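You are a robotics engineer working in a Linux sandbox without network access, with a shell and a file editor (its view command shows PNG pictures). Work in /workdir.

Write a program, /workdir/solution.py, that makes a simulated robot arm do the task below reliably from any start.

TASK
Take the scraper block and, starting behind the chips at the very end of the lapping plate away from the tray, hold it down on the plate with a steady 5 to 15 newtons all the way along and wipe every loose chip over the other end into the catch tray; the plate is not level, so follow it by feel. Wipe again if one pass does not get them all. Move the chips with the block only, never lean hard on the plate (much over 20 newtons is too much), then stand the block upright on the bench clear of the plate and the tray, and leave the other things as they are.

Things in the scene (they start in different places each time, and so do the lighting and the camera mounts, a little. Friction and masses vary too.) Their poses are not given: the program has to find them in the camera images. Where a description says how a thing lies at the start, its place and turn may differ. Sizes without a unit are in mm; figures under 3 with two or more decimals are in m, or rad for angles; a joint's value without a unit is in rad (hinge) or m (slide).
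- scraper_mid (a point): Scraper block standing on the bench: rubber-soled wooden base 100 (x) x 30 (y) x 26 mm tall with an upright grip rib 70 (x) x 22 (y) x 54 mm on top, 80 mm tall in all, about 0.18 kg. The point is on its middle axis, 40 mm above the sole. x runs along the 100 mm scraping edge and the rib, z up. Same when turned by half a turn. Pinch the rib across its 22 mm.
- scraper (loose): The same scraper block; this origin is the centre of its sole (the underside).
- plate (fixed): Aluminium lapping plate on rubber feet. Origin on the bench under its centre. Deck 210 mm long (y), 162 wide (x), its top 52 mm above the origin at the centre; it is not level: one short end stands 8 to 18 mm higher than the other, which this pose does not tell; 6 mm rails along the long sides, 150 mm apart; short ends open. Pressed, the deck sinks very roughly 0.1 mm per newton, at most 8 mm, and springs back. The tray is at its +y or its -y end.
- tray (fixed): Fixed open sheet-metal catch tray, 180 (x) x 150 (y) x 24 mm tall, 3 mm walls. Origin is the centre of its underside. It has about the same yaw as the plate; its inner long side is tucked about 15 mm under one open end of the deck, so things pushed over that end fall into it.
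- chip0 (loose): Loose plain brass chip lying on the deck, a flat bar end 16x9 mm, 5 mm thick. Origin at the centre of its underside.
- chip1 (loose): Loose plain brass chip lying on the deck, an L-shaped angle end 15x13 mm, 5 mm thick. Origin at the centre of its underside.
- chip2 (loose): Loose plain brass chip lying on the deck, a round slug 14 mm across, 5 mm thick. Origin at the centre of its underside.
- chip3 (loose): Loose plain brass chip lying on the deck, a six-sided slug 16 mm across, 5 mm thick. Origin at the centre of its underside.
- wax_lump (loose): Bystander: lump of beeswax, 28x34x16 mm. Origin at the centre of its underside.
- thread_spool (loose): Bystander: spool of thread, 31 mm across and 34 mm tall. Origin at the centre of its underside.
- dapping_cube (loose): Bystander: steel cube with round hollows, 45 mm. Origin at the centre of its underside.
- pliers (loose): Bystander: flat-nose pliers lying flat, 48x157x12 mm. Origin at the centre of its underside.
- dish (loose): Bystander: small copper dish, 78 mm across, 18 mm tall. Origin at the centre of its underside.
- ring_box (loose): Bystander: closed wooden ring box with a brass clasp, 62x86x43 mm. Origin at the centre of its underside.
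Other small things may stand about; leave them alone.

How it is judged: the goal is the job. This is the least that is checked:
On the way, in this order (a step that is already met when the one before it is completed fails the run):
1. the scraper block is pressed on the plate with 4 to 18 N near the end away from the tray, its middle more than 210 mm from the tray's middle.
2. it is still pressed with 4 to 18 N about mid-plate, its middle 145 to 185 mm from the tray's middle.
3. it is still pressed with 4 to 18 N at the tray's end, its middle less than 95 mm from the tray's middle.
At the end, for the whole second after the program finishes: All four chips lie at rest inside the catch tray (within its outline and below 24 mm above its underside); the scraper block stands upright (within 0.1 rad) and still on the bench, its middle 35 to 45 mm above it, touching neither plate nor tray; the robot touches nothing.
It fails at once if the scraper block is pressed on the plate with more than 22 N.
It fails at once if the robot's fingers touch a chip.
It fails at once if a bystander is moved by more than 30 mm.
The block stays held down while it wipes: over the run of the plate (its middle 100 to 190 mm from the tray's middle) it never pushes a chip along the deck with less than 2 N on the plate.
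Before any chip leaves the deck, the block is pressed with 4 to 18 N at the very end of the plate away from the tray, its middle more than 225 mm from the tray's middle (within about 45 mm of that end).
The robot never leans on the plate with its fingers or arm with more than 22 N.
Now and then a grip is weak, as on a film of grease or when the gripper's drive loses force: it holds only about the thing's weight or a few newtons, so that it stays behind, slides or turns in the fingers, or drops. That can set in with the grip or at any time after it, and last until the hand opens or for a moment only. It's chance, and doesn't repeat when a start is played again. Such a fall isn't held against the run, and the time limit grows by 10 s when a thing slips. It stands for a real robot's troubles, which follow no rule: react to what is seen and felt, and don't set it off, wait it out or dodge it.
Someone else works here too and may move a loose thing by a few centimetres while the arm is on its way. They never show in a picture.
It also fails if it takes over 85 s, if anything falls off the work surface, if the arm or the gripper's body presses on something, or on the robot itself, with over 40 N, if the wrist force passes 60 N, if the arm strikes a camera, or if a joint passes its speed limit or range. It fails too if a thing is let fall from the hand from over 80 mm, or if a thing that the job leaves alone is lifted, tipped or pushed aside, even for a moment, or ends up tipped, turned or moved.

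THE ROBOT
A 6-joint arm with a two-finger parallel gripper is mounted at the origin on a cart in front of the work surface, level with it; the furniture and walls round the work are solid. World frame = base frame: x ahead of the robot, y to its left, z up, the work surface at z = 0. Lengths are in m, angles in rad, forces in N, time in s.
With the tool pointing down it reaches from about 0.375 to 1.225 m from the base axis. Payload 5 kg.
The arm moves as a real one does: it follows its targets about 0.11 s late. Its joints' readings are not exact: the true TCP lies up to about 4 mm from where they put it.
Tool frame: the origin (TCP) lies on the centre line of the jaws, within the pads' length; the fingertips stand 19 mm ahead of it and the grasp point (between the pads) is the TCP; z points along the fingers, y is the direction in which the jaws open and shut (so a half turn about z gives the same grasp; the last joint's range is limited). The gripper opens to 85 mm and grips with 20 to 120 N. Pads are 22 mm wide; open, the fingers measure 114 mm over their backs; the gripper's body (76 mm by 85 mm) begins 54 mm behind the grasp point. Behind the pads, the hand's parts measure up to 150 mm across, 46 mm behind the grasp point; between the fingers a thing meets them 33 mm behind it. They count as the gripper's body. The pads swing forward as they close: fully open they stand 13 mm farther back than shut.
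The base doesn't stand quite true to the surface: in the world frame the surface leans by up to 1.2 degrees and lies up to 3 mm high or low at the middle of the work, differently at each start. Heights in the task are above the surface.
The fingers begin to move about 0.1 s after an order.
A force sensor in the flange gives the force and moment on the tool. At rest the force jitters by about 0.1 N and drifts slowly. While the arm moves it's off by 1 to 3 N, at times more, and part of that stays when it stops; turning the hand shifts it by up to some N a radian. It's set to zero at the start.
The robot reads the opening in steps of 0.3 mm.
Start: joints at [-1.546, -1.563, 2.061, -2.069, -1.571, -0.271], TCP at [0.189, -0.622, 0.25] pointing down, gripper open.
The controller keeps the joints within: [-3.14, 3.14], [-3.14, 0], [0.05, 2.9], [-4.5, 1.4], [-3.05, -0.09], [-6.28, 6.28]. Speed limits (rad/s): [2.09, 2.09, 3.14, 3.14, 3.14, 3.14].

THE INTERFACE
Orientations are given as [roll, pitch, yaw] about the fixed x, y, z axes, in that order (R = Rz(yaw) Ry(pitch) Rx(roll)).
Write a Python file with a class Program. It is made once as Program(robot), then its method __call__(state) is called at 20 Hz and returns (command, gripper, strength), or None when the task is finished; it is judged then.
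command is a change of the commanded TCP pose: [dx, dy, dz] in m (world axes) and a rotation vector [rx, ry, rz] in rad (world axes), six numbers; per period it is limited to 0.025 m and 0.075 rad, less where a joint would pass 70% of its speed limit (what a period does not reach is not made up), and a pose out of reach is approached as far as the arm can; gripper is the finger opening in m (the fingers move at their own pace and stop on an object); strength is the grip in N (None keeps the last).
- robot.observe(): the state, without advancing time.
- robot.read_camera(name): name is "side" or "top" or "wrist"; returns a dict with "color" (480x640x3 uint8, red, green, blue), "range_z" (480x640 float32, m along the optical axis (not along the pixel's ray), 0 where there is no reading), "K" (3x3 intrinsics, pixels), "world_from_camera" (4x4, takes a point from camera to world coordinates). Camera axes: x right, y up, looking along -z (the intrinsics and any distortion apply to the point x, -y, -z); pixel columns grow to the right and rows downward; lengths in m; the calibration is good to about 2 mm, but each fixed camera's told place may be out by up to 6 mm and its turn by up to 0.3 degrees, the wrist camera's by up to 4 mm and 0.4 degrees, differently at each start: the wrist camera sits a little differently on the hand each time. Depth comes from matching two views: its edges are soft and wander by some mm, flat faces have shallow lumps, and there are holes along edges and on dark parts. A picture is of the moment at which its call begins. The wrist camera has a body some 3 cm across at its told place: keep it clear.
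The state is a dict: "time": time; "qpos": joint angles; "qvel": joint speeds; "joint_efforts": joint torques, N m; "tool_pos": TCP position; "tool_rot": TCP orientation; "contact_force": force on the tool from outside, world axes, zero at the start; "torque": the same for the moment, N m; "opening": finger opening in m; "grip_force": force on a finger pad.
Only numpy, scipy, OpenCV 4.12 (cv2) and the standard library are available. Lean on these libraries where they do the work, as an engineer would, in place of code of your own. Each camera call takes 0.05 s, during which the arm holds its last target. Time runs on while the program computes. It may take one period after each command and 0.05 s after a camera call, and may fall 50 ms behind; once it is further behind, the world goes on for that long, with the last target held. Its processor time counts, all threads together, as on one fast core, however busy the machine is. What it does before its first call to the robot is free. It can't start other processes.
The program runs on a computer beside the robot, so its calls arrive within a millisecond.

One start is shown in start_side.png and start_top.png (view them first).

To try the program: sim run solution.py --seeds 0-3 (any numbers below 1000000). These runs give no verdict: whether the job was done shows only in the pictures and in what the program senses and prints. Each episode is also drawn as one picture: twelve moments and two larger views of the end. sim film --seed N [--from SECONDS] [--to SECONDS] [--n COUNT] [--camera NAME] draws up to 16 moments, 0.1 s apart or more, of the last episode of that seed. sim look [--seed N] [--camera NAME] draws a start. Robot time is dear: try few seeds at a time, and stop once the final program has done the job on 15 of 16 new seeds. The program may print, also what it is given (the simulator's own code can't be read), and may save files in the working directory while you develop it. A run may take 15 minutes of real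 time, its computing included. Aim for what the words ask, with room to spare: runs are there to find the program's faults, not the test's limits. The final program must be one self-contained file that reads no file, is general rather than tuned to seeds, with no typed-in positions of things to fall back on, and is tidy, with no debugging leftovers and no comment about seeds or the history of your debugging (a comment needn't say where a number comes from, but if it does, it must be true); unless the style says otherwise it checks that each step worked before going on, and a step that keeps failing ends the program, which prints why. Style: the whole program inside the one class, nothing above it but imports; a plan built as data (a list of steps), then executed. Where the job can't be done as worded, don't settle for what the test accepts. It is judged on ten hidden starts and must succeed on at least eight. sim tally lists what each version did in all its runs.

View /workdir/start_side.png

View /workdir/start_top.png

```bash
cd /workdir; ls -la; sim --help; sim run --help; sim film --help; sim look --help; python3 -c "import numpy, scipy, cv2; print(numpy.__version__, scipy.__version__, cv2.__version__)"; nproc
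```

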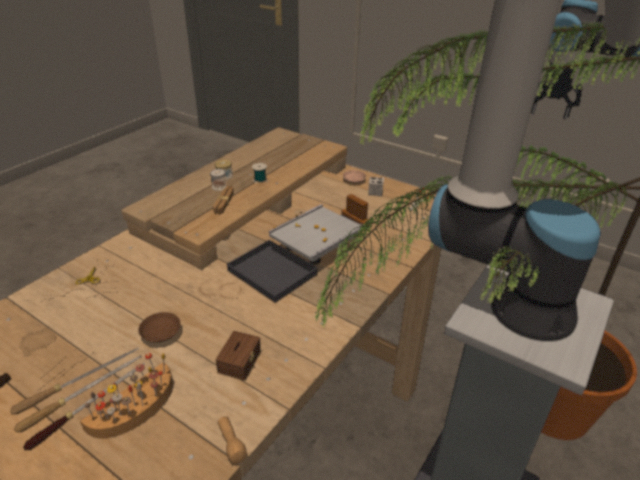

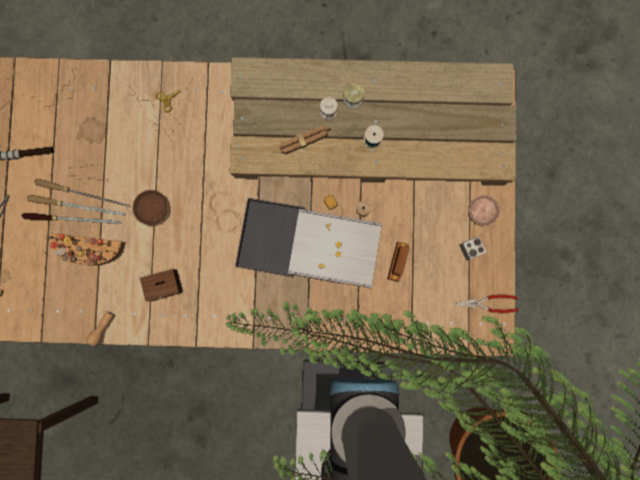

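```text
total 848
drwxr-xr-x  3 agent agent   4096 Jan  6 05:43 .
drwxr-xr-x 23 root  root    4096 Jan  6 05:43 ..
drwxr-xr-x  2 agent agent   4096 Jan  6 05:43 pics
-rw-r--r--  1 agent agent 458094 Jan  1  1970 start_side.png
-rw-r--r--  1 agent agent 393682 Jan  1  1970 start_top.png
usage: sim [-h] {run,look,film,tally} ...

positional arguments:
  {run,look,film,tally}

options:
  -h, --help            show this help message and exit
usage: sim run [-h] [--seeds SEEDS] [--film] program

positional arguments:
  program

options:
  -h, --help     show this help message and exit
  --seeds SEEDS
  --film
usage: sim film [-h] [--seed SEED] [--from START] [--to STOP] [--n N]
                [--camera CAMERA]

options:
  -h, --help       show this help message and exit
  --seed SEED
  --from START
  --to STOP
  --n N
  --camera CAMERA
usage: sim look [-h] [--seed SEED] [--camera CAMERA]

options:
  -h, --help       show this help message and exit
  --seed SEED
  --camera CAMERA
2.3.5 1.16.1 4.12.0
4
```

```bash
cd /workdir; for s in 1 2 3 4 5 6; do sim look --seed $s; done; ls pics; sim tally
```

```text
picture: /workdir/pics/look_1.png
picture: /workdir/pics/look_2.png
picture: /workdir/pics/look_3.png
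picture: /workdir/pics/look_4.png
picture: /workdir/pics/look_5.png
picture: /workdir/pics/look_6.png
look_1.png
look_2.png
look_3.png
look_4.png
look_5.png
look_6.png
no runs yet
```

View /workdir/pics/look_1.png

View /workdir/pics/look_2.png

View /workdir/pics/look_3.png

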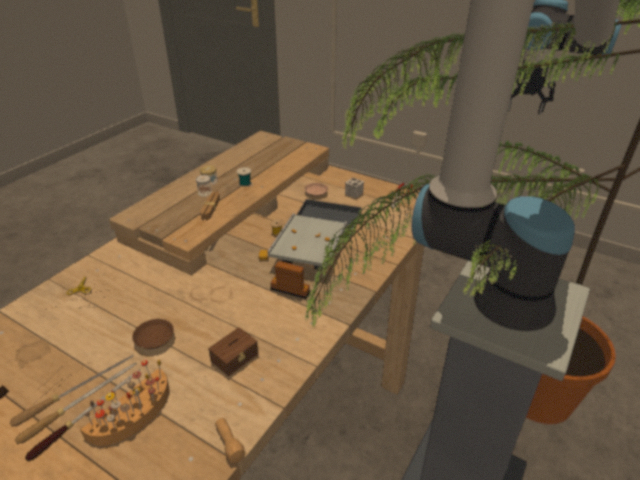

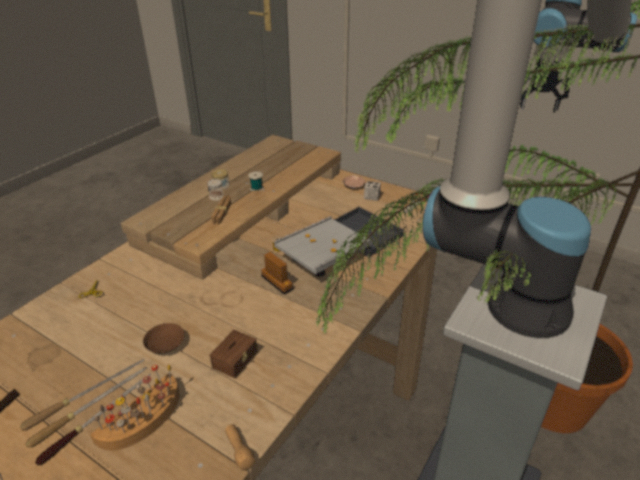

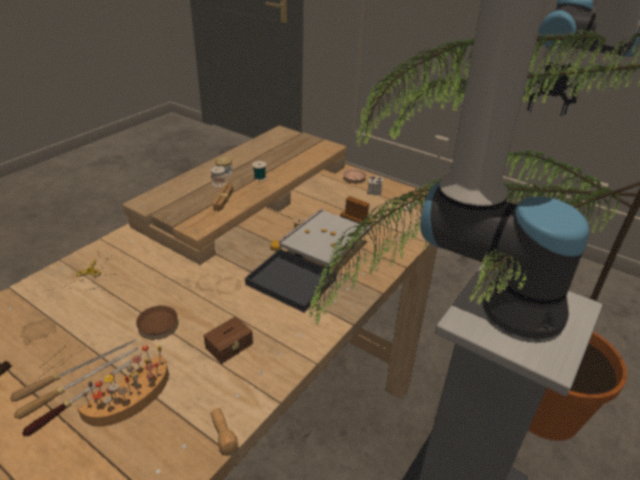

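```bash
cd /workdir; for s in 1 2 3 4 5 6 7 8 9 10 11 12; do sim look --seed $s --camera top >/dev/null; cp $(ls -t pics/* | head -1) /tmp/top_$s.png; done; ls pics; sim look --seed 1 --camera wrist
python3 -c "
import cv2,numpy as np
im=[cv2.imread(f'/tmp/top_{s}.png') for s in range(1,13)]
print(im[0].shape)
im=[i[40:380,130:560] for i in im]
cv2.imwrite('/tmp/m.png',np.vstack([np.hstack(im[i*4:i*4+4]) for i in range(3)]))"
```

View /tmp/m.png

```text
look_1.png
look_10.png
look_11.png
look_12.png
look_13.png
look_14.png
look_15.png
look_16.png
look_17.png
look_18.png
look_2.png
look_3.png
look_4.png
look_5.png
look_6.png
look_7.png
look_8.png
look_9.png
picture: /workdir/pics/look_19.png
(480, 640, 3)
```

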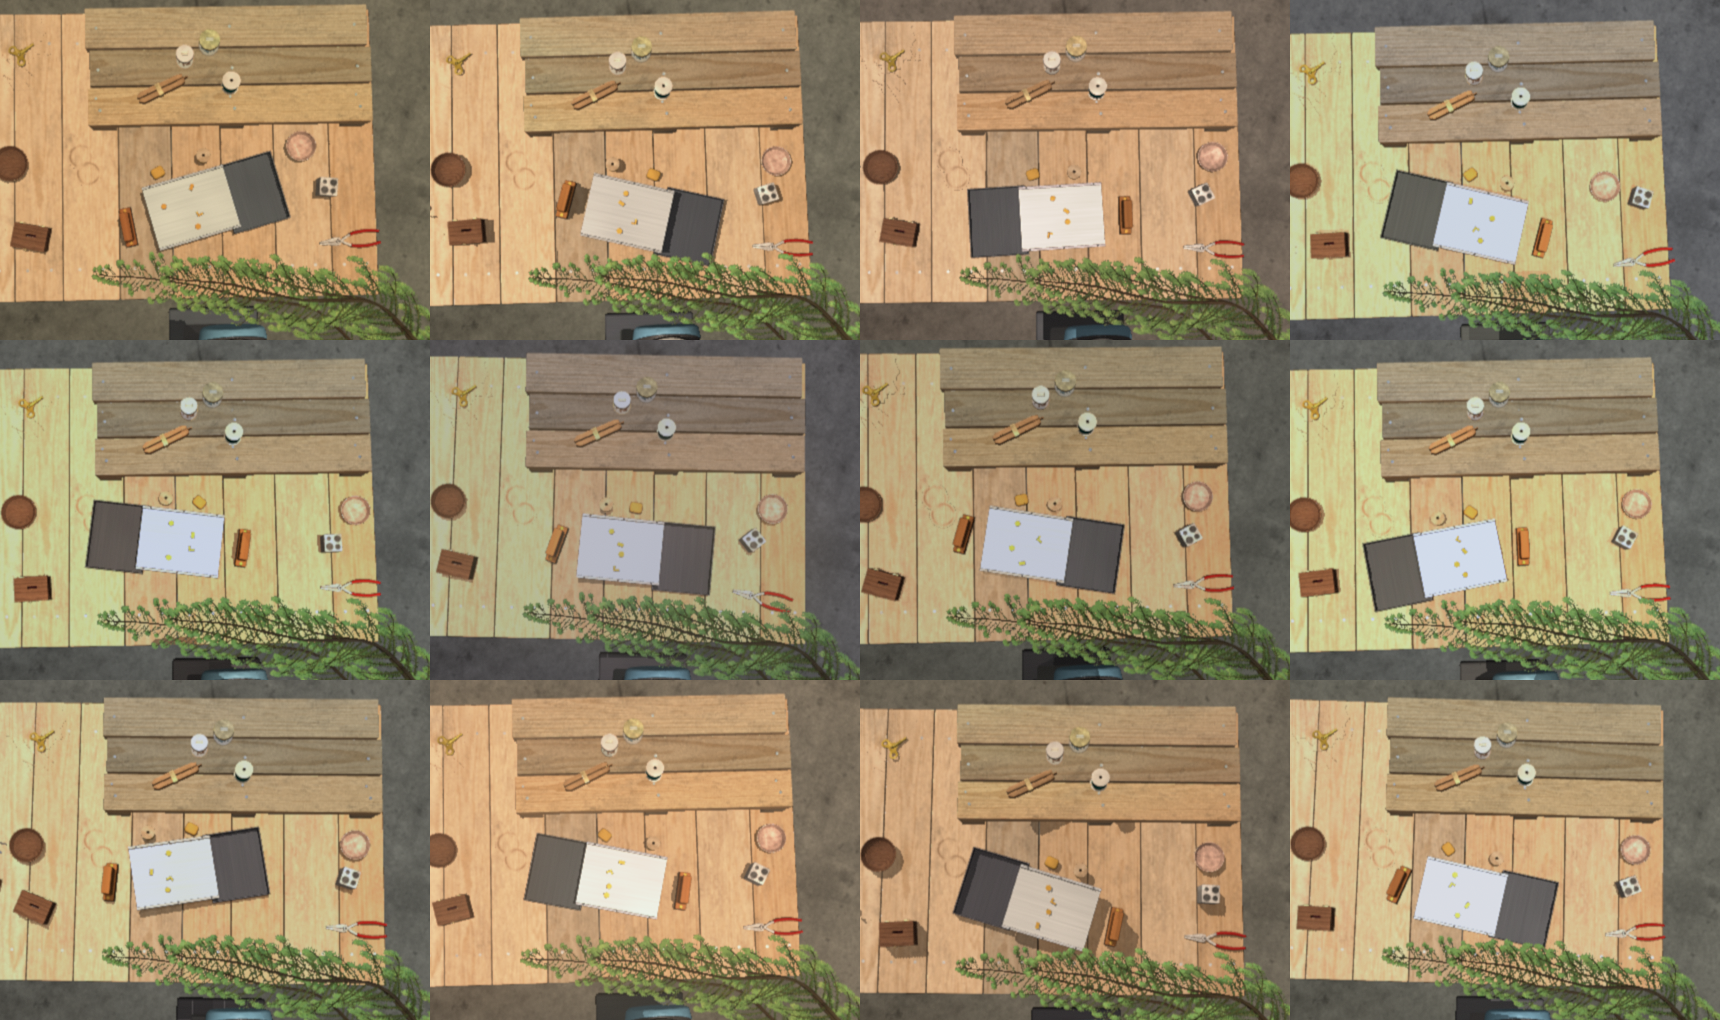

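```bash
mkdir -p /workdir/dev; cd /workdir; cat > dev/probe.py <<'E'
import numpy as np, pickle, time
class Program:
    def __init__(s, robot):
        s.r=robot
    def __call__(s, st):
        d={n:s.r.read_camera(n) for n in ("top","side","wrist")}
        d['st']=st
        print(st)
        for n in ("top","side","wrist"):
            print(n,{k:v for k,v in d[n].items() if k not in('color','range_z')})
        pickle.dump(d,open('/workdir/dev/p_%d.pkl'%int(time.time()*1000),'wb'))
        return None
E
time sim run dev/probe.py --seeds 1-2; ls dev
```

```text
seed 1: ran (1.45 s)
  peaks (forces smoothed over 0.04 s; joint_speed as a share of its limit): {'wrist_N': 0.03, 'joint_speed': 0.0}
  printed:
    {'time': 0.0, 'qpos': array([-1.5459987 , -1.56329672,  2.06120111, -2.06880462, -1.57079872,
           -0.27099682]), 'qvel': array([-2.45556929e-04,  1.35933030e-04, -4.68723318e-04, -1.37592603e-05,
            9.52355826e-04,  5.92009869e-04]), 'joint_efforts': array([ 7.50848323e-01, -4.22259453e+01, -4.14279871e+01, -4.13011738e+00,
            3.29684031e-02,  5.13956556e-03]), 'tool_pos': array([ 0.18947496, -0.62179071,  0.25034396]), 'tool_rot': array([ 3.14156253e+00, -9.94770749e-05, -1.27500188e+00]), 'contact_force': array([0., 0., 0.]), 'torque': array([0.00508438, 0.00338939, 0.00191585]), 'grip_force': 0.0, 'opening': 0.085408}
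    top {'K': array([[531.459345  ,   0.        , 319.50660185],
           [  0.        , 531.459345  , 250.20597937],
           [  0.        ,   0.        ,   1.        ]]), 'world_from_camera': array([[-0.01919284,  0.99938466, -0.02935887,  0.48413462],
           [-0.99979038, -0.01897468,  0.00769148,  0.11139099],
           [ 0.00712967,  0.02950034,  0.99953934,  1.372837  ],
           [ 0.        ,  0.        ,  0.        ,  1.        ]])}
    side {'K': array([[517.45609447,   0.        , 310.36460146],
           [  0.        , 517.45609447, 235.21494625],
           [  0.        ,   0.        ,   1.        ]]), 'world_from_camera': array([[-0.84587438,  0.31677213, -0.42912928, -0.07265661],
           [-0.53331004, -0.48906128,  0.69021697,  1.05395243],
           [ 0.00877099,  0.81269581,  0.58262217,  0.87509235],
           [ 0.        ,  0.        ,  0.        ,  1.        ]])}
    wrist {'K': array([[538.38400216,   0.        , 326.70075999],
           [  0.        , 538.38400216, 231.22748839],
           [  0.        ,   0.        ,   1.        ]]), 'world_from_camera': array([[-0.95660956,  0.27654333,  0.0917711 ,  0.23286389],
           [-0.29137021, -0.90926026, -0.29723591, -0.69089494],
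           [ 0.00124521, -0.31107807,  0.95038354,  0.37376548],
           [ 0.        ,  0.        ,  0.        ,  1.        ]])}
seed 2: ran (1.45 s)
  peaks (forces smoothed over 0.04 s; joint_speed as a share of its limit): {'wrist_N': 0.03, 'joint_speed': 0.0}
  printed:
    {'time': 0.0, 'qpos': array([-1.54598977, -1.5632965 ,  2.06120534, -2.06879847, -1.57080597,
           -0.27099135]), 'qvel': array([-7.10815097e-05, -1.28311451e-04,  3.90873951e-04,  2.01279467e-04,
            7.66465977e-04, -8.36891837e-04]), 'joint_efforts': array([-6.01240060e-01, -4.11498580e+01, -4.17581165e+01, -4.16079924e+00,
           -1.44940094e-02, -3.97035096e-03]), 'tool_pos': array([ 0.18947845, -0.62178512,  0.25034045]), 'tool_rot': array([ 3.14155839e+00, -8.73141896e-05, -1.27499842e+00]), 'contact_force': array([0., 0., 0.]), 'torque': array([-7.80509750e-05,  7.38649081e-04,  5.57010436e-04]), 'grip_force': 0.0, 'opening': 0.085408}
    top {'K': array([[531.459345  ,   0.        , 319.50660185],
           [  0.        , 531.459345  , 250.20597937],
           [  0.        ,   0.        ,   1.        ]]), 'world_from_camera': array([[-0.02936652,  0.99701614, -0.07138918,  0.44275329],
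           [-0.99939184, -0.03062984, -0.01666623,  0.08293428],
           [-0.01880314,  0.07085634,  0.99730929,  1.39959152],
           [ 0.        ,  0.        ,  0.        ,  1.        ]])}
    side {'K': array([[517.45609447,   0.        , 310.36460146],
           [  0.        , 517.45609447, 235.21494625],
           [  0.        ,   0.        ,   1.        ]]), 'world_from_camera': array([[-0.83167375,  0.29915397, -0.46778806, -0.08504791],
           [-0.55430028, -0.49692257,  0.6676969 ,  1.03592895],
           [-0.03271027,  0.81460104,  0.57909859,  0.87124899],
           [ 0.        ,  0.        ,  0.        ,  1.        ]])}
    wrist {'K': array([[538.38400216,   0.        , 326.70075999],
           [  0.        , 538.38400216, 231.22748839],
           [  0.        ,   0.        ,   1.        ]]), 'world_from_camera': array([[-0.95660953,  0.27654338,  0.09177121,  0.23285921],
           [-0.29137029, -0.90926032, -0.29723563, -0.6908912 ],
           [ 0.00124538, -0.31107784,  0.95038362,  0.37377241],
           [ 0.        ,  0.        ,  0.        ,  1.        ]])}
2 run
p_1799214290150.pkl
p_1799214290183.pkl
probe.py

real	0m5.002s
user	0m0.029s
sys	0m0.000s
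```

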